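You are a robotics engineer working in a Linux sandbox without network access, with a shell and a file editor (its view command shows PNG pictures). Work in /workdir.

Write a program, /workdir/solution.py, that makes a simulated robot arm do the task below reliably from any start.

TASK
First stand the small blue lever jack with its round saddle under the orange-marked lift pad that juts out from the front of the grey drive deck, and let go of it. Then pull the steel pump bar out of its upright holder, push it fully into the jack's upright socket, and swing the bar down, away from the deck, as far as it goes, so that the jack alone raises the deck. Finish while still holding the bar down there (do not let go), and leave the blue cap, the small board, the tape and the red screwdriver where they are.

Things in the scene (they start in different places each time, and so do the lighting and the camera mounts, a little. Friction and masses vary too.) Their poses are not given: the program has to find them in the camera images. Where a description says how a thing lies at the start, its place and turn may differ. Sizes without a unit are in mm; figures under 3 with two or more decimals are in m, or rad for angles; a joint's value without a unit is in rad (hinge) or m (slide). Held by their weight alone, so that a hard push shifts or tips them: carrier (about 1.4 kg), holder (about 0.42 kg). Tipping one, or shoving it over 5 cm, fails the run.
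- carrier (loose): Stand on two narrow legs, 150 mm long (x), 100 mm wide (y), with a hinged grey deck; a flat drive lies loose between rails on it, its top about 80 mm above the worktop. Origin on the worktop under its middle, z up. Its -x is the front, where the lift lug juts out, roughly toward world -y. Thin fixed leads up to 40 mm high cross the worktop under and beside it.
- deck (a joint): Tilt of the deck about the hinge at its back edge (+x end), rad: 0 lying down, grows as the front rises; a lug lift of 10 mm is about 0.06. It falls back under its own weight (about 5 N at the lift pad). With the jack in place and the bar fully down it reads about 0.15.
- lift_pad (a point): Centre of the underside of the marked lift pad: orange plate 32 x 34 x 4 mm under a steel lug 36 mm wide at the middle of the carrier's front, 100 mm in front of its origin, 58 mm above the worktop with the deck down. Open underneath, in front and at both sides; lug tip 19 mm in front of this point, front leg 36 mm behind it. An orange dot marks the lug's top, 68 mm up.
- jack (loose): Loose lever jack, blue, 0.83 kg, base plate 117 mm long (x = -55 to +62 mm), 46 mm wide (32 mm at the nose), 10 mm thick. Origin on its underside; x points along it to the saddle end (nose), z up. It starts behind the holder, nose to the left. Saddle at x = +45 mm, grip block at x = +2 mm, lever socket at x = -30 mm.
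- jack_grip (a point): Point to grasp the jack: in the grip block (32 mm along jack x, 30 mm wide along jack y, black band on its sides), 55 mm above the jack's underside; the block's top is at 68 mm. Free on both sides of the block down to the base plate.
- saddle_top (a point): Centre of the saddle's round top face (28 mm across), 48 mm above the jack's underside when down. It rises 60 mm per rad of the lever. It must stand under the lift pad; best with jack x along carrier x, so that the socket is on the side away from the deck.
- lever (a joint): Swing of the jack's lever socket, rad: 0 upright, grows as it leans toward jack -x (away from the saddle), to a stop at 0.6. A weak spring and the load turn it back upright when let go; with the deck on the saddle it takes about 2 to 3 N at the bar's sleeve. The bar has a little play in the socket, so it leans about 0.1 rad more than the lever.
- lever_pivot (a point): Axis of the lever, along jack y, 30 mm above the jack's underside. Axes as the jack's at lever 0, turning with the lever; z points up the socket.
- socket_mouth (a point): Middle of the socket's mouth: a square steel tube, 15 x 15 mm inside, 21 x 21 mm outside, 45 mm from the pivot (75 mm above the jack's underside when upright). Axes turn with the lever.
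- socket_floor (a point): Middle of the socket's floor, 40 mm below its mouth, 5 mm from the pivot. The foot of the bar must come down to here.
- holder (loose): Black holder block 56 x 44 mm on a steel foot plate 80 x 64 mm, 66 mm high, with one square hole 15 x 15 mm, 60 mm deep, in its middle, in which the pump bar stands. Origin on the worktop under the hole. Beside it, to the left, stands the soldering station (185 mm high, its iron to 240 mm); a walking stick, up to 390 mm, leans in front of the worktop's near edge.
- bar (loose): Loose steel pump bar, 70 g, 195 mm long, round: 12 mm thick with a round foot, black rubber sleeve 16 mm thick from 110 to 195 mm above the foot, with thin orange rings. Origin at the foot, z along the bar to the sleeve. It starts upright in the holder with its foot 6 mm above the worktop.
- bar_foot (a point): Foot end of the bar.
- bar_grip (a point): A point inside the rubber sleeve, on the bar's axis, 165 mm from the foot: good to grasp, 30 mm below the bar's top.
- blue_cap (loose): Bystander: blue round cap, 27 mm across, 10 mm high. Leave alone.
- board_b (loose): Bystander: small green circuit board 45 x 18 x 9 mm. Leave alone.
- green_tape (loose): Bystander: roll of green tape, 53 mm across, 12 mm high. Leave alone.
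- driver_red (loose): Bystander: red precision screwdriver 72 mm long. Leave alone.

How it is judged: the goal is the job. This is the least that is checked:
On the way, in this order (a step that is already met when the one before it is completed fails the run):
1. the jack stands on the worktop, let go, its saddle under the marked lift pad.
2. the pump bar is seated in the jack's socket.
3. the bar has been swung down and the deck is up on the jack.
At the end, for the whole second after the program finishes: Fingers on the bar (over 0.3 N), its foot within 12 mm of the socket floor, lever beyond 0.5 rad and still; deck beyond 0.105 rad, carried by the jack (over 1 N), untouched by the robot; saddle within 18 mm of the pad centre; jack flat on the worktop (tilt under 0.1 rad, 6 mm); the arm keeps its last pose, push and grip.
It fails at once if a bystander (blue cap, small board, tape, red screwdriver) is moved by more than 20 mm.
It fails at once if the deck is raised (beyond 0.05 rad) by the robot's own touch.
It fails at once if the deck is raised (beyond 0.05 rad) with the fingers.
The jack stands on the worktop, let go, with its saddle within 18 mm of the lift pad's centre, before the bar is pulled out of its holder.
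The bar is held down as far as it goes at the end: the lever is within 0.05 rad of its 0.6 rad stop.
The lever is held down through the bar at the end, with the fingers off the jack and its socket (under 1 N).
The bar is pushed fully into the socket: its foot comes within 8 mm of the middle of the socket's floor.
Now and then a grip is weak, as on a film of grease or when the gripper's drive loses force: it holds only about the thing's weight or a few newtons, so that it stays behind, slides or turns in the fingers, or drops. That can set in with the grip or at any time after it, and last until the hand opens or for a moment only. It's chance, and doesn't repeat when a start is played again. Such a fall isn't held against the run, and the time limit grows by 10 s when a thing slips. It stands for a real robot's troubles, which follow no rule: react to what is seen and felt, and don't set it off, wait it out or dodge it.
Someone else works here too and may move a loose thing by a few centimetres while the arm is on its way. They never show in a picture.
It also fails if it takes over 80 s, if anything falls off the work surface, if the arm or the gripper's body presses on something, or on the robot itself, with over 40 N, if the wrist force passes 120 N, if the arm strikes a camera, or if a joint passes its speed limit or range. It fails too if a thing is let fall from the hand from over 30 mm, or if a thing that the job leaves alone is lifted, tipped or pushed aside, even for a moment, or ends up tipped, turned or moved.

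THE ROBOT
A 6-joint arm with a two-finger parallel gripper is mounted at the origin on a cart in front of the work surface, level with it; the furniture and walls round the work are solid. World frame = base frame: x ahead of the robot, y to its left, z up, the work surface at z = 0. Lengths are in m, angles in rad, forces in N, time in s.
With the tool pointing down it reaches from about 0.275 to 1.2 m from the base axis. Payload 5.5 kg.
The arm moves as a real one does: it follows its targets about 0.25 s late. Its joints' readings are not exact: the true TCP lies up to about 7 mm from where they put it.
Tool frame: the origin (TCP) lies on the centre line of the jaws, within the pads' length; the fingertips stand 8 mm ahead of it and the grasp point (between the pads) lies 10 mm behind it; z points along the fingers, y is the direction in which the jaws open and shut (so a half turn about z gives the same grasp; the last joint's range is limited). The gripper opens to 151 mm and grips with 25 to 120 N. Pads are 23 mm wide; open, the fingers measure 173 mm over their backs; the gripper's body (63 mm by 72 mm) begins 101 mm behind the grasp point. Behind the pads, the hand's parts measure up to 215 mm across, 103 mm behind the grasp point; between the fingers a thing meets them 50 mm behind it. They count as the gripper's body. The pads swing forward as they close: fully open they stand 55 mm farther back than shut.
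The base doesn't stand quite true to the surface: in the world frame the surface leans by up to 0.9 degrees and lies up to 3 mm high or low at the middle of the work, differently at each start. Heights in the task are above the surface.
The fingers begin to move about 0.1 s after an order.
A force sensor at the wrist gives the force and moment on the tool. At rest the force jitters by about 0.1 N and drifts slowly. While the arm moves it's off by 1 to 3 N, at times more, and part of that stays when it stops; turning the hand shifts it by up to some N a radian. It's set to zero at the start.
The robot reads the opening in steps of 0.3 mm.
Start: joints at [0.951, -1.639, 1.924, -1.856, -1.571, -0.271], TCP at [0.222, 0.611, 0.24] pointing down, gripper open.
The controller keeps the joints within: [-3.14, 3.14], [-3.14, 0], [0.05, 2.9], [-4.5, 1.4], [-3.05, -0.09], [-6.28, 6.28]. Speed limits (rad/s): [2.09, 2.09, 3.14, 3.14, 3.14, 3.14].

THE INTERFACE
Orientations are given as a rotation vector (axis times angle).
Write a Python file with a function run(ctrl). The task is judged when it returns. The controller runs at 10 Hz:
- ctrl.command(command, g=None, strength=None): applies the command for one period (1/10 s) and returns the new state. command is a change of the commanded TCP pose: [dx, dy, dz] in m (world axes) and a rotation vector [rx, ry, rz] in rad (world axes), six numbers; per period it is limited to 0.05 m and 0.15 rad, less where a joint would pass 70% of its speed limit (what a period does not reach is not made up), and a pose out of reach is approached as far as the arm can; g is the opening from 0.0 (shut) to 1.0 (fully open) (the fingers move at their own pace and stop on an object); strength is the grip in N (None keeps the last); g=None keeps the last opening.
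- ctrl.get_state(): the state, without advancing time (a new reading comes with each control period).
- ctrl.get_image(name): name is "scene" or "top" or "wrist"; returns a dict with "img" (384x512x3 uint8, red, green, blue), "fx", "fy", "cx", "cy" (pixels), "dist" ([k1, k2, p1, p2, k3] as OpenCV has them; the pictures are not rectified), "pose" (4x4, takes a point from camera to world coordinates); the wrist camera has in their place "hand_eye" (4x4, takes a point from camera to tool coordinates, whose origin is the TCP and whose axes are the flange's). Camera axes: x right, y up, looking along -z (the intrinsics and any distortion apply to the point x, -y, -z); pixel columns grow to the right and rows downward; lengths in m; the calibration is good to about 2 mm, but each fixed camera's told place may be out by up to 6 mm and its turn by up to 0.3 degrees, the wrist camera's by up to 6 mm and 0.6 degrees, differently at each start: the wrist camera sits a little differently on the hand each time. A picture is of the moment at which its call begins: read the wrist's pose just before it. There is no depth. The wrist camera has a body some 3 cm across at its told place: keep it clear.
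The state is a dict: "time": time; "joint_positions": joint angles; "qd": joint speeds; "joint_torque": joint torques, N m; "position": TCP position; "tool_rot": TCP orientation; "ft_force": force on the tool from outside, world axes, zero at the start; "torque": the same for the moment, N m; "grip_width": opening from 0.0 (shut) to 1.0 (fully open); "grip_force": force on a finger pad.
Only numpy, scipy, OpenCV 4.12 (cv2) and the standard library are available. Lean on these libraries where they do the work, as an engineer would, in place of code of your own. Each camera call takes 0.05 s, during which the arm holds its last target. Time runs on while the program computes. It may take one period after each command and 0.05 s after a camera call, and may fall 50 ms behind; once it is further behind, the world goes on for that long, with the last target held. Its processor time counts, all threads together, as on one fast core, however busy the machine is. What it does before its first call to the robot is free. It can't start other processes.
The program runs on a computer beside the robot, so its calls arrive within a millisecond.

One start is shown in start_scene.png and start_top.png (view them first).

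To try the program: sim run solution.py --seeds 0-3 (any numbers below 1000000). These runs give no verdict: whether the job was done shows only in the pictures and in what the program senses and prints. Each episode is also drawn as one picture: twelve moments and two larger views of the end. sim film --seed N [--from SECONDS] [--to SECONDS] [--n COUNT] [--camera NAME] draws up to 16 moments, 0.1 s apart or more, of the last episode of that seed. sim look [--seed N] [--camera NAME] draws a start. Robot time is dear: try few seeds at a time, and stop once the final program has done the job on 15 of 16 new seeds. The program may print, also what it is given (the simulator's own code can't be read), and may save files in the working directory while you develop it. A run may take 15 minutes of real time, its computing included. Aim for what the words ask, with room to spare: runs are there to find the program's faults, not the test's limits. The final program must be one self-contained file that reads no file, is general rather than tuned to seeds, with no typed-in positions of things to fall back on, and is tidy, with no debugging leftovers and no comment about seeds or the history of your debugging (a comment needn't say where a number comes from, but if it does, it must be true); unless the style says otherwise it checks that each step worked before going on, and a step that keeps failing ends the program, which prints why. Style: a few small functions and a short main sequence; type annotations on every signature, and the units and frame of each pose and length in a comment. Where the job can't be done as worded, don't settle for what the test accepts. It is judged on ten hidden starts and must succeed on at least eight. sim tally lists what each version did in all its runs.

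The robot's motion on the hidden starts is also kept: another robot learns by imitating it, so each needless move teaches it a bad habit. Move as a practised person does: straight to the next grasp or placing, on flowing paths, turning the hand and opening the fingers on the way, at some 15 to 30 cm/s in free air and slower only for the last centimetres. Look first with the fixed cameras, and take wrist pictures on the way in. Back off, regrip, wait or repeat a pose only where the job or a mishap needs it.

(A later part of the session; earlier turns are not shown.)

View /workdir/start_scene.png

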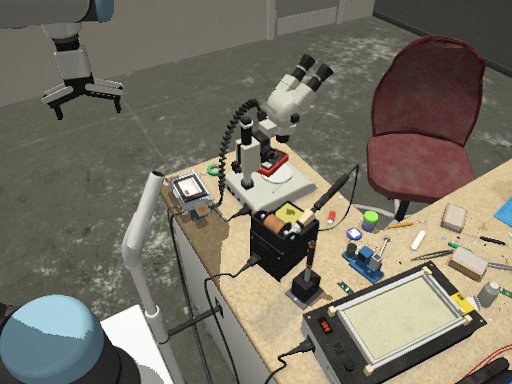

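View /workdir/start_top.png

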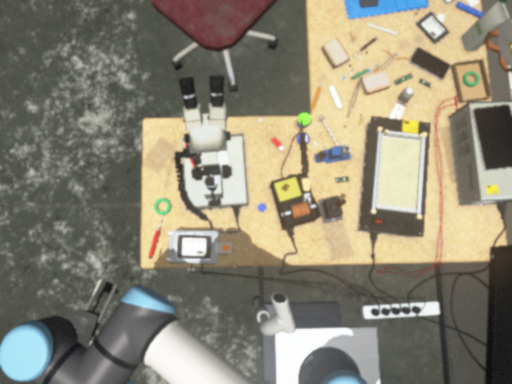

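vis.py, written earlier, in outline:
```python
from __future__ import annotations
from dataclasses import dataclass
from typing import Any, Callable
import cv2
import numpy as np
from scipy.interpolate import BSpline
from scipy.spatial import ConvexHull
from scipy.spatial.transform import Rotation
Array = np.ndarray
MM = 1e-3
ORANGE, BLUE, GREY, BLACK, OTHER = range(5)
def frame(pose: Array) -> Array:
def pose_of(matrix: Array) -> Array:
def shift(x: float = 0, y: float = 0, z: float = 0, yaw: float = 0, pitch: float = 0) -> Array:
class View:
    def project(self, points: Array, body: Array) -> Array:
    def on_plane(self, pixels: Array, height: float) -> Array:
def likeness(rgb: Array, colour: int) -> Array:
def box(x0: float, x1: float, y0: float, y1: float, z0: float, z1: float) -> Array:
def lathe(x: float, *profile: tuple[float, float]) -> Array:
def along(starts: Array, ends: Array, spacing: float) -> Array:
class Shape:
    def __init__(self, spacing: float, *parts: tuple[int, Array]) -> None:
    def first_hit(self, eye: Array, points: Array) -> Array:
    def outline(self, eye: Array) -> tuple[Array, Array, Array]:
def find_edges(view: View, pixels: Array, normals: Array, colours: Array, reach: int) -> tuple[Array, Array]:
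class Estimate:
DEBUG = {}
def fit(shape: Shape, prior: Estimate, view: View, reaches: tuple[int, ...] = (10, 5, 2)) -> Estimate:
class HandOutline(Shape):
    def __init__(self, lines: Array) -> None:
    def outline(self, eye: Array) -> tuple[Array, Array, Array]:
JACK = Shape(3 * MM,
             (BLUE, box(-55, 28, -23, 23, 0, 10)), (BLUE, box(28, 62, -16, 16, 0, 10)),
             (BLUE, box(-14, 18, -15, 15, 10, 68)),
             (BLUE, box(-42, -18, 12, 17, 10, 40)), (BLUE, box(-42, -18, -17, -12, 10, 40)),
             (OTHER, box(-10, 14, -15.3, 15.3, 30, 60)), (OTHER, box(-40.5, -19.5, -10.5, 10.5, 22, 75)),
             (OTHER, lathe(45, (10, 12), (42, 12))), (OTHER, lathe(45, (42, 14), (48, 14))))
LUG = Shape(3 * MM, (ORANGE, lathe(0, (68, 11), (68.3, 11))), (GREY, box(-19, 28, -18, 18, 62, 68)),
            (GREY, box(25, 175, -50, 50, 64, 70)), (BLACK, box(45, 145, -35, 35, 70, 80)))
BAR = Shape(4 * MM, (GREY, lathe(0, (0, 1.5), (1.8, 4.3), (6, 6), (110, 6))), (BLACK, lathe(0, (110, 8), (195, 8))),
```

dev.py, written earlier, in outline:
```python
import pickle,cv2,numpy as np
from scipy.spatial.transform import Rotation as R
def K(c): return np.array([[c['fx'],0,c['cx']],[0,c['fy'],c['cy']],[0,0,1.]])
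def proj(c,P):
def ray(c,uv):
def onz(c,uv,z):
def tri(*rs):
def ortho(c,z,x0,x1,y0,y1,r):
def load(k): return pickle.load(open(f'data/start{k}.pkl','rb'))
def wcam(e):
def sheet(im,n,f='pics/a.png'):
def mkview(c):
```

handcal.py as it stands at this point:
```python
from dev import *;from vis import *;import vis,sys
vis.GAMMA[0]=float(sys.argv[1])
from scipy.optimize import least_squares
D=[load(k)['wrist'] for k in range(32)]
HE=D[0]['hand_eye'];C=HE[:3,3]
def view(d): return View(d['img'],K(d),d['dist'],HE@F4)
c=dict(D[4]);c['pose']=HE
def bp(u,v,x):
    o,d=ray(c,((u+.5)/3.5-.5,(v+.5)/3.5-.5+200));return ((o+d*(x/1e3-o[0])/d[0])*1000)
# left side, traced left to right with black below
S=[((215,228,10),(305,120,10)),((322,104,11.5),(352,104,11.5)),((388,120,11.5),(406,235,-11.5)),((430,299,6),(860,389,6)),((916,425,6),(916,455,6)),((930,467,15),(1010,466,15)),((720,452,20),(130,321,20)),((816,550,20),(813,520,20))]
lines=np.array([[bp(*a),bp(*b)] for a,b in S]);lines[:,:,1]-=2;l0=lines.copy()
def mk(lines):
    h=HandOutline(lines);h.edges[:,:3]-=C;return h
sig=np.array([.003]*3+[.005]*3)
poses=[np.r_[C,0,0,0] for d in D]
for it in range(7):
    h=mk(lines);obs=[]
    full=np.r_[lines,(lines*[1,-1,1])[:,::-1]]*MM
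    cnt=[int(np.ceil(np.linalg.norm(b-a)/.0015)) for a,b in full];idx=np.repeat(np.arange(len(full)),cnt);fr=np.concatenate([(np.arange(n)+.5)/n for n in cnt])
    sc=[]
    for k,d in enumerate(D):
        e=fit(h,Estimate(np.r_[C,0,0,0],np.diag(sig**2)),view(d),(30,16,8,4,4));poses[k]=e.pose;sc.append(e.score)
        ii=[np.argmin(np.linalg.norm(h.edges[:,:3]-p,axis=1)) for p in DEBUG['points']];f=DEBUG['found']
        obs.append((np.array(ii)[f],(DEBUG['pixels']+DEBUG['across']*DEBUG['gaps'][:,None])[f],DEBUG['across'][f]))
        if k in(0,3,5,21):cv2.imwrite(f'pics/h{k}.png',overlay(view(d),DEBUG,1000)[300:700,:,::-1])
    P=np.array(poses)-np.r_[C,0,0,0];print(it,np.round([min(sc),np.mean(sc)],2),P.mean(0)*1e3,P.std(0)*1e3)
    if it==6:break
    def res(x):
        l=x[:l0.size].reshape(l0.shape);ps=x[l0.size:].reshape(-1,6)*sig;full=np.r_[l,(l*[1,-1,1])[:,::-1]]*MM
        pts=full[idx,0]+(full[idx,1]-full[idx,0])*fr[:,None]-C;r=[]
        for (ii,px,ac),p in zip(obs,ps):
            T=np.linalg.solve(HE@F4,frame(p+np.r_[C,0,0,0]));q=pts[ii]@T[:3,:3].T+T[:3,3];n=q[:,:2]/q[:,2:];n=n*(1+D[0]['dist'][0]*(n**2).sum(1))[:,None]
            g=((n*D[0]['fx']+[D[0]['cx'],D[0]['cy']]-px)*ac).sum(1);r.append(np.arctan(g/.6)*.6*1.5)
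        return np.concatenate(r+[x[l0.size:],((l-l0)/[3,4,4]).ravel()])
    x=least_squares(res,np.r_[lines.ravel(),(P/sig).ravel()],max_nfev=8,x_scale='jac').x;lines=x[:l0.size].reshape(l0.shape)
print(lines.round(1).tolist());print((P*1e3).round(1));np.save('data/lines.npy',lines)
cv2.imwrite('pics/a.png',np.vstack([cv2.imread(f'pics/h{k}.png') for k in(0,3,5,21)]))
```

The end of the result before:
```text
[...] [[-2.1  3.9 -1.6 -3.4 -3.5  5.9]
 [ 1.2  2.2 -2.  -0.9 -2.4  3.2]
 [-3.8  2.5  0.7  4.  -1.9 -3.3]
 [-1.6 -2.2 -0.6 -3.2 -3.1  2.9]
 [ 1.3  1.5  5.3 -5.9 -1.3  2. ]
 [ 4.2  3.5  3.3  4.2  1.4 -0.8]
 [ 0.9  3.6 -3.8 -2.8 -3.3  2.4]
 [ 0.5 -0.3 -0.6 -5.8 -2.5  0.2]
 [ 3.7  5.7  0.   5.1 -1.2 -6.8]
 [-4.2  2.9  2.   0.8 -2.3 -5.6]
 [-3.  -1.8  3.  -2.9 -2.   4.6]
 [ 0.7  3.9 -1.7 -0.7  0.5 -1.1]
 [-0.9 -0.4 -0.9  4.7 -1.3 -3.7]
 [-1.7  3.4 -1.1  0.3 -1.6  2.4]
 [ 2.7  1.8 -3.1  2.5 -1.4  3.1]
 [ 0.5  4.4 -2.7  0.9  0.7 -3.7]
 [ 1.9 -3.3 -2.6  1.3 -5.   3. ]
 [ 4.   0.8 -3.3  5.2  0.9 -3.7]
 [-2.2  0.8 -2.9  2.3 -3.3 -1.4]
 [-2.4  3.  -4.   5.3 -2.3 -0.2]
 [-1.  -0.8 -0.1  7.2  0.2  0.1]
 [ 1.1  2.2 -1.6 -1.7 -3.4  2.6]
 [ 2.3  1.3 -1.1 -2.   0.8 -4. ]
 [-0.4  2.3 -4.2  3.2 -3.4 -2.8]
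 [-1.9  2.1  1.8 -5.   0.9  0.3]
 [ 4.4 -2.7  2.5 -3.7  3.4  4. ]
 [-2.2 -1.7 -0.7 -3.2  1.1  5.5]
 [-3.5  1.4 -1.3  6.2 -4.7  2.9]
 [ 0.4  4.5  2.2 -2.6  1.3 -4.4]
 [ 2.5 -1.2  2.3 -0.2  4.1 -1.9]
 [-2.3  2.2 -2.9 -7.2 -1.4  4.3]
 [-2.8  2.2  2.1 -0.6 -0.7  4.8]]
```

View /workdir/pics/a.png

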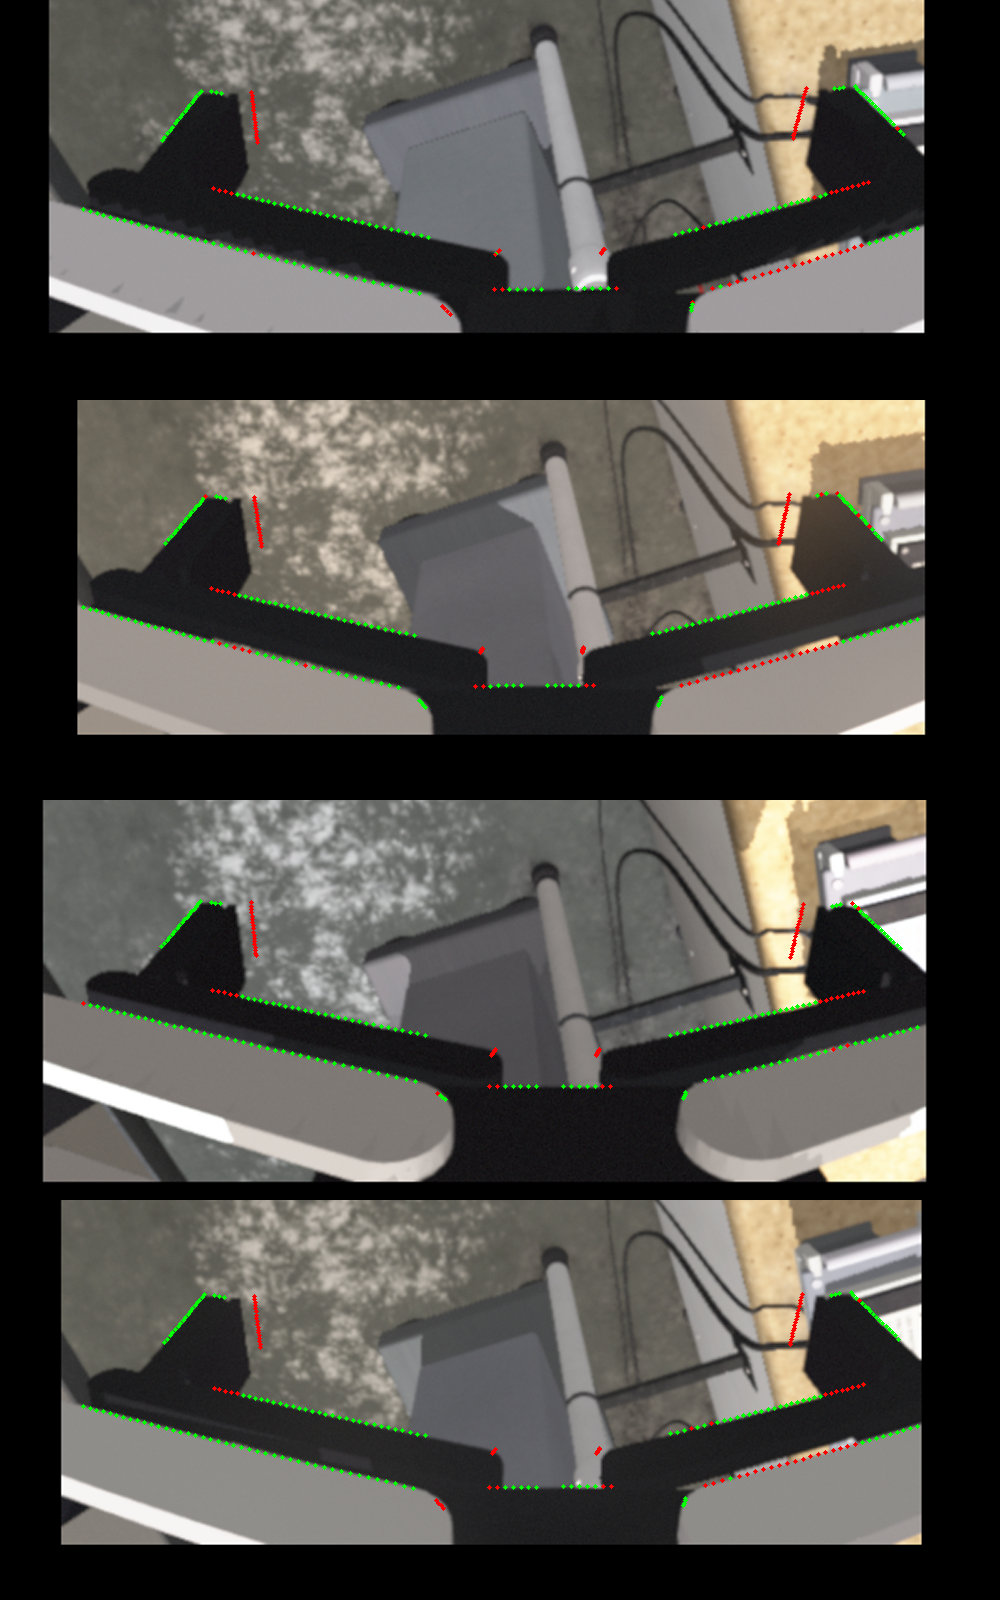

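```bash
cd /workdir; python3 - <<'E'
s=open('handcal.py').read()
s=s.replace("c['pose']=HE\n","X=frame(np.r_[C,0,0,0]+np.array([1.3,1.5,5.3,-5.9,-1.3,2.])*1e-3)@shift(*-C);c['pose']=np.linalg.inv(X)@HE\n").replace("lines[:,:,1]-=2;","")
s=s.replace("((l-l0)/[3,4,4]).ravel()","((l-l0)/[3,4,4]).ravel(),np.einsum('ijk,ik->ij',l-l0,U).ravel()*3").replace("def mk(","U=l0[:,1]-l0[:,0];U/=np.linalg.norm(U,axis=1,keepdims=True)\ndef mk(")
s=s.replace(",((816,550,20),(813,520,20))]",",((817,550,20),(815,525,20))]").replace("((720,452,20),(130,321,20))","((400,381,20),(130,321,20))").replace("((930,467,15),(1010,466,15))","((935,467,15),(1000,466,15))")
open('handcal.py','w').write(s)
E
python3 handcal.py 2.2 | head -14
```

View /workdir/pics/a.png

```text
0 [0.62 0.69] [ 0.6503  1.4068 -2.1515  1.9359  0.2421 -2.3316] [2.256  2.3964 2.5363 3.954  2.8059 3.215 ]
1 [0.78 0.82] [-0.3984  1.2763 -0.4302 -0.9283 -0.5151 -1.5111] [2.5367 2.3048 2.4436 3.7731 2.0005 3.5287]
2 [0.78 0.81] [ 0.106   1.2501 -0.0575 -0.868  -1.2569 -0.4663] [2.5355 2.2834 2.4024 3.7797 2.3229 3.1711]
3 [0.82 0.86] [ 0.1745  1.1214 -0.0891 -0.8026 -1.2495 -0.2777] [2.5161 2.231  2.3633 3.782  2.567  3.1653]
4 [0.82 0.86] [ 0.2442  1.1935 -0.1763 -0.7281  0.1516 -0.0027] [2.5092 2.2231 2.3591 3.8297 2.6185 3.7257]
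5 [0.79 0.83] [ 0.3221  1.2467 -0.1297 -0.6489  0.2543 -0.0156] [2.5291 2.2021 2.3741 3.7497 2.5685 4.0015]
6 [0.83 0.87] [ 0.2185  1.2201 -0.146  -0.6558 -0.1951  0.0455] [2.5016 2.2141 2.3654 3.7953 2.629  4.148 ]
[[[10.4, -86.3, -77.9], [11.5, -85.2, -49.9]], [[11.8, -84.4, -49.0], [11.9, -80.4, -48.9]], [[14.0, -75.3, -48.1], [-14.8, -75.5, -47.9]], [[13.4, -63.1, -95.4], [13.9, -17.0, -111.5]], [[6.2, -9.5, -107.0], [6.1, -9.4, -111.4]], [[8.4, -7.1, -116.9], [8.1, -1.9, -116.4]], [[21.1, -51.3, -122.4], [20.9, -78.1, -113.5]], [[18.0, -15.7, -139.3], [22.7, -15.9, -137.1]]]
[[-1.9  3.9 -1.1 -4.1 -1.7  6.9]
 [ 1.6  2.1 -1.6 -1.2 -1.6  3.9]
 [-3.5  2.2  1.2  3.  -0.7 -3.8]
 [-1.1 -2.5 -0.2 -3.8 -2.3  2.4]
 [ 1.8  1.3  5.5 -6.5 -0.8  2. ]
 [ 4.6  3.1  3.6  3.7  1.4 -1.5]
```

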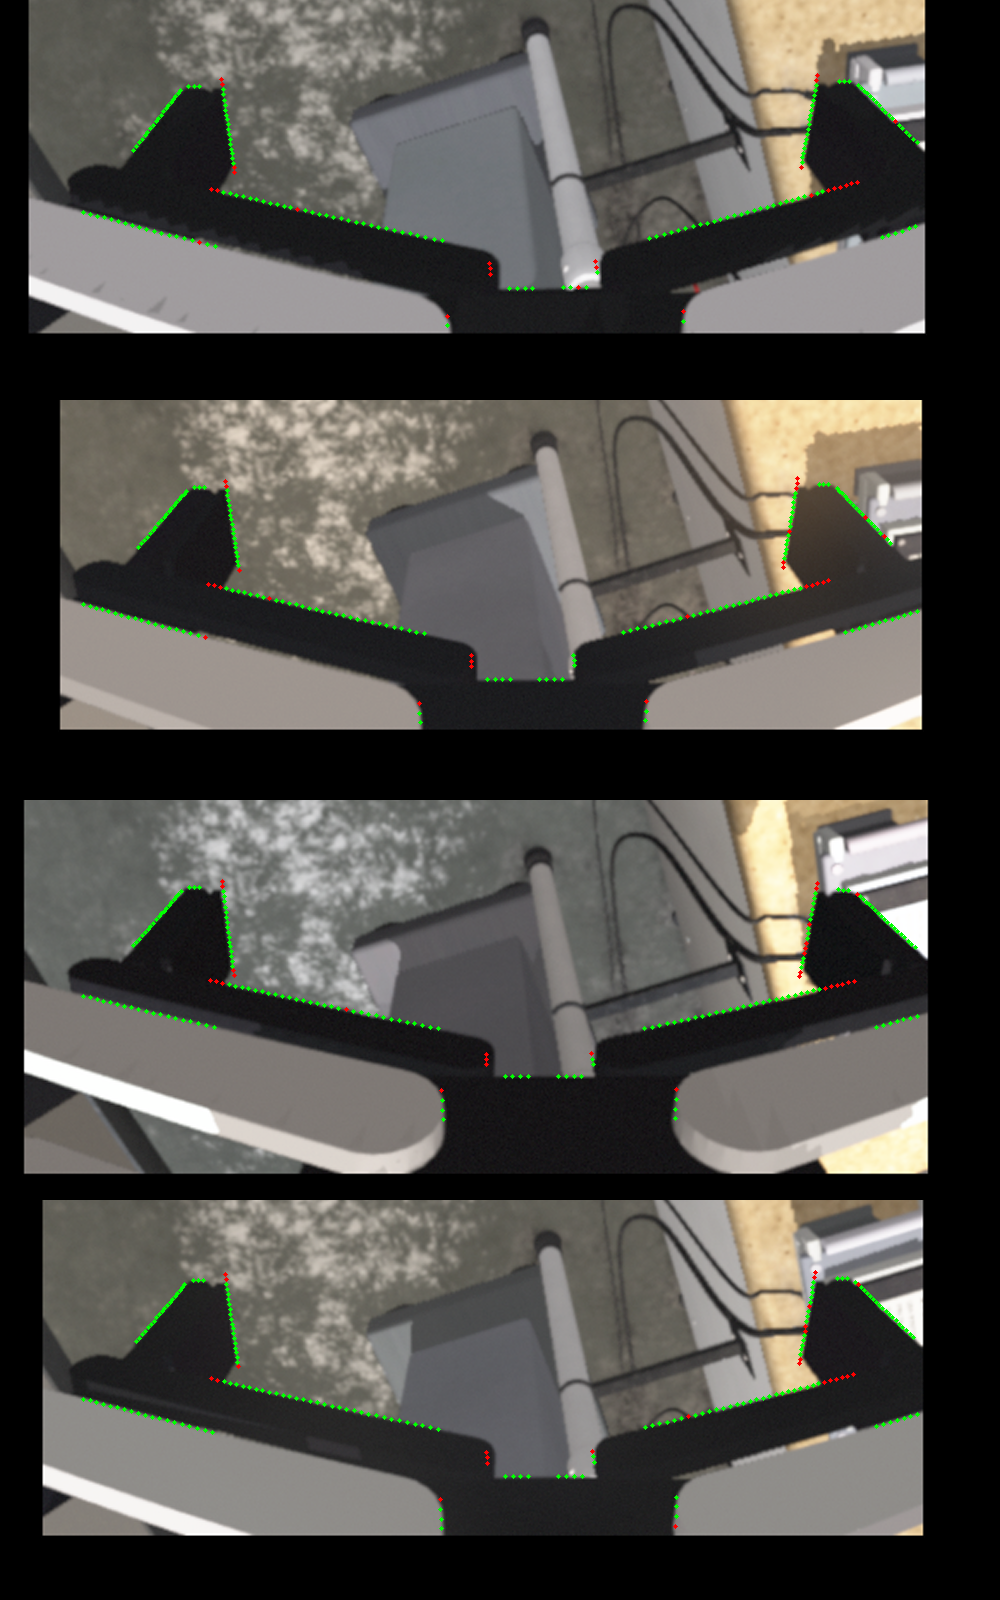

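```bash
cd /workdir; cat >> vis.py <<'E'
HAND = HandOutline(np.array([
    [(10.4, -86.3, -77.9), (11.5, -85.2, -49.9)], [(11.8, -84.4, -49.0), (11.9, -80.4, -48.9)],
    [(11.0, -75.3, -48.1), (-11.0, -75.5, -47.9)], [(13.5, -56.0, -97.9), (13.9, -17.0, -111.5)],
    [(8.4, -7.1, -116.9), (8.1, -1.9, -116.4)], [(21.1, -51.3, -122.4), (20.9, -78.1, -113.5)],
    [(18.0, -15.7, -139.3), (22.7, -15.9, -137.1)]]))
E
cat >> dev.py <<'E'
def est(p,s):
    import vis
    return vis.Estimate(np.array(p,float),np.diag(np.array(s)**2))
def calib(d):
    import vis,copy
    HE=d['hand_eye'];C=HE[:3,3];h=copy.deepcopy(vis.HAND);h.edges[:,:3]-=C
    e=vis.fit(h,est(np.r_[C,0,0,0],[.003]*3+[.005]*3),vis.View(d['img'],K(d),d['dist'],HE@F4),(30,16,8,4,3))
    return np.linalg.inv(vis.frame(e.pose)@vis.shift(*-C))@HE,e
E
cat > dims.py <<'E'
from dev import *;from vis import *;import vis
from scipy.optimize import least_squares
L=pickle.load(open('data/ex0.pkl','rb'));HE,e=calib(load(0)['wrist']);print(e.pose,e.score)
W=[e for e in L if 'wrist' in e]
for e in W:e['wrist']['hand_eye']=HE
def jack(p):
    a,b,c,d,f,g,h,i,j,k,l,m=p
    return Shape(3*MM,(BLUE,box(-55+k,a,-23+k,23-k,0,10)),(BLUE,box(a,62-k,-16+k,16-k,0,10)),(BLUE,box(-14+l,18-l,-15+l,15-l,10,68)),(BLUE,box(b,c,d,f,10,g)),(BLUE,box(b,c,-f,-d,10,g)),(OTHER,box(-10,14,-15.3,15.3,30,60)),(OTHER,box(-40.5,-19.5,-10.5,10.5,22,75)),(BLACK,lathe(45,(10,h),(i,h))),(BLACK,lathe(45,(i,j),(48,j))))
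def lug(p):
    a,b,c,d,f,g,h,i,j,k=p
    return Shape(3*MM,(ORANGE,lathe(a,(68,b),(68.3,b))),(GREY,box(c,28,-d,d,62,68)),(GREY,box(f,g,-h,h,i-5,i)),(BLACK,box(j,j+100,-k,k,i,80)))
def tune(make,p,pose,views,free):
    p=np.array(p,float);p0=p.copy();pose=np.array(pose,float)
    for it in range(4):
        sh=make(p);A=[];b=[];out=[];ims=[]
        alt=[make(p+1e-3*np.eye(len(p))[i]) for i in free]
        for n,v in enumerate(views):
            e=fit(sh,est(pose,(.01,.01,.01,.1,.01,.01)),v,(14,8,4,3));out.append(np.r_[e.pose,e.score]);ims.append(overlay(v,DEBUG,420))
            e=fit(sh,est(pose if it else e.pose,(.0005,.0005,.0005,.003,.003,.003)),v,(4,3))
            ii=[np.argmin(np.linalg.norm(sh.edges[:,:3]-q,axis=1)) for q in DEBUG['points']];ac=DEBUG['across'];B=frame(e.pose);px=v.project(sh.edges[ii,:3],B)
            w=DEBUG['found']/(1+DEBUG['gaps']**2)
            Jp=np.array([((v.project(a.edges[ii,:3],B)-px)*ac).sum(1)/1e-3 if len(a.edges)==len(sh.edges) else 0*w for a in alt]).T
            J=np.array([((v.project(sh.edges[ii,:3],frame(e.pose+1e-6*x))-px)*ac).sum(1)/1e-3 for x in np.eye(6)]).T
            Z=np.zeros((len(w),6*len(views)));Z[:,6*n:6*n+6]=J
            A.append(np.c_[Jp,J,Z]*w[:,None]);b.append((DEBUG['gaps']+J@(e.pose-pose)*1e3)*w)
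        N=len(free);A=np.vstack(A+[np.diag(np.r_[[.2]*N,[0.01]*4,.1,.1,[4,4,4,1,1,1]*len(views)])]);b=np.r_[np.concatenate(b),np.zeros(A.shape[1])]
        x=np.linalg.lstsq(A,b,rcond=None)[0];p[free]+=x[:N];pose+=x[N:N+6]*1e-3
    print(p.round(1),pose);print(np.array(out));return ims
for g in (1,2.2):
    vis.GAMMA[0]=g
    V=[mkview(wcam(e)) for e in W if 4<e['s']['time']<9.3][::2]
    a=tune(jack,[27.9,-41.9,-18.1,12.1,16.9,40.1,12,42.1,14,0.1,0.1,0][:9]+[14,.1,.1] if 0 else [27.9,-41.9,-18.1,12.1,16.9,40.1,12,42.1,14,0,0.1,.1][:6]+[12,42.1,14,0.1,0.1,0],(.663,-.042,0,1.26,0,0),V,list(range(11)))
    V=[mkview(wcam(e)) for e in W if 2.3<e['s']['time']<3.3 or 14.4<e['s']['time']<17.7 or 21.5<e['s']['time']<24][::2]
    b=tune(lug,[0,11,-19.1,18.1,25.1,175,49.9,70.1,45,35],(.403,.268,0,1.35,0,0),V,[0,1,4,6,7,8,9])
sheet(a[:8]+b[:12],4)
E
python3 dims.py
```

View /workdir/pics/a.png

```text
[ 0.0912 -0.0053 -0.2165 -0.0052 -0.0011  0.0036] 0.9401197604790419
[ 28.7 -40.7 -20.   14.1  19.2  42.   12.3  36.5  13.5   0.1   0.2   0. ] [ 0.6628 -0.0417  0.0017  1.2564  0.0033  0.0035]
[[ 0.6638 -0.0435 -0.0037  1.2583  0.0036 -0.0035  0.8647]
 [ 0.6624 -0.042  -0.0014  1.259   0.0012  0.0023  0.8933]
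 [ 0.6625 -0.0414  0.0017  1.2555  0.0036  0.004   0.8556]
 [ 0.6627 -0.0415  0.0017  1.2562  0.0037  0.004   0.8504]
 [ 0.6628 -0.0415  0.0017  1.2568  0.0044  0.0043  0.85  ]
 [ 0.6631 -0.0416  0.0023  1.2571  0.0058  0.0037  0.8284]
 [ 0.6631 -0.0416  0.0021  1.256   0.0053  0.0036  0.8368]
 [ 0.6633 -0.0417  0.0025  1.2566  0.0067  0.0019  0.832 ]
 [ 0.6633 -0.0417  0.0028  1.2564  0.0084  0.0026  0.8188]]
[ -0.6  11.2 -19.1  18.1  24.7 175.   49.   71.2  44.4  35.5] [0.4024 0.268  0.0038 1.3502 0.0184 0.0042]
[[ 0.4005  0.2682  0.0044  1.3502  0.0178  0.0031  0.7298]
 [ 0.4001  0.2685 -0.0002  1.3444  0.0152  0.0053  0.7748]
 [ 0.4017  0.2686 -0.      1.3442  0.0153  0.0047  0.93  ]
 [ 0.4027  0.2682  0.0005  1.3504  0.0156  0.0049  0.9257]
 [ 0.4034  0.2682  0.0021  1.3517  0.0157  0.0043  0.8423]
 [ 0.4034  0.2682  0.0021  1.3542  0.0159  0.004   0.8501]
 [ 0.4037  0.2682  0.003   1.354   0.0164  0.0046  0.7772]
 [ 0.4031  0.2677  0.004   1.35    0.0196  0.0064  0.7627]
 [ 0.4027  0.2679  0.0039  1.349   0.0171  0.0055  0.7314]
 [ 0.4019  0.268   0.0031  1.3496  0.0155  0.0046  0.7643]
 [ 0.402   0.2679  0.0028  1.3493  0.0151  0.0048  0.7552]]
[ 28.9 -40.8 -18.8  14.   19.6  41.8  12.5  37.   13.8  -0.2   0.3   0. ] [ 0.6629 -0.0416  0.0017  1.2569  0.0008  0.0037]
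[[ 0.6633 -0.043  -0.0021  1.2552  0.0034 -0.0013  0.8   ]
 [ 0.6624 -0.0417 -0.0011  1.2565  0.0008  0.0066  0.8083]
 [ 0.6626 -0.0413  0.0018  1.2563  0.0008  0.0047  0.8548]
 [ 0.6627 -0.0414  0.0015  1.2577  0.0011  0.0041  0.85  ]
 [ 0.6628 -0.0415  0.0015  1.2575  0.0014  0.0047  0.8312]
 [ 0.6631 -0.0415  0.0025  1.257   0.0005  0.0037  0.8424]
 [ 0.6631 -0.0415  0.0025  1.2563  0.0011  0.0033  0.8496]
 [ 0.6633 -0.0416  0.0028  1.2569  0.0031  0.0017  0.851 ]
 [ 0.6633 -0.0417  0.0027  1.2572  0.0035  0.0026  0.8285]]
[ -1.   11.4 -19.1  18.1  24.6 175.   49.3  70.4  43.8  35.4] [0.4025 0.2682 0.0042 1.3515 0.0209 0.0046]
[[ 0.4002  0.2675  0.0025  1.348   0.0203  0.0065  0.6297]
 [ 0.4     0.2685 -0.0019  1.3478  0.0203  0.006   0.7278]
 [ 0.4017  0.2686 -0.      1.3577  0.0196  0.0062  0.8436]
 [ 0.4027  0.2683  0.0015  1.3567  0.0197  0.0062  0.8176]
 [ 0.4035  0.2681 -0.0005  1.3515  0.02    0.0056  0.7462]
 [ 0.4035  0.268   0.0007  1.353   0.02    0.0053  0.7584]
 [ 0.4037  0.2682  0.0027  1.3529  0.0202  0.0057  0.6851]
 [ 0.4032  0.2679  0.0041  1.3525  0.0207  0.0083  0.7176]
 [ 0.4027  0.2681  0.0042  1.3506  0.0209  0.0062  0.6763]
 [ 0.402   0.2682  0.0038  1.3497  0.0188  0.0059  0.6583]
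 [ 0.4021  0.2681  0.0036  1.3505  0.019   0.0057  0.6483]]
```

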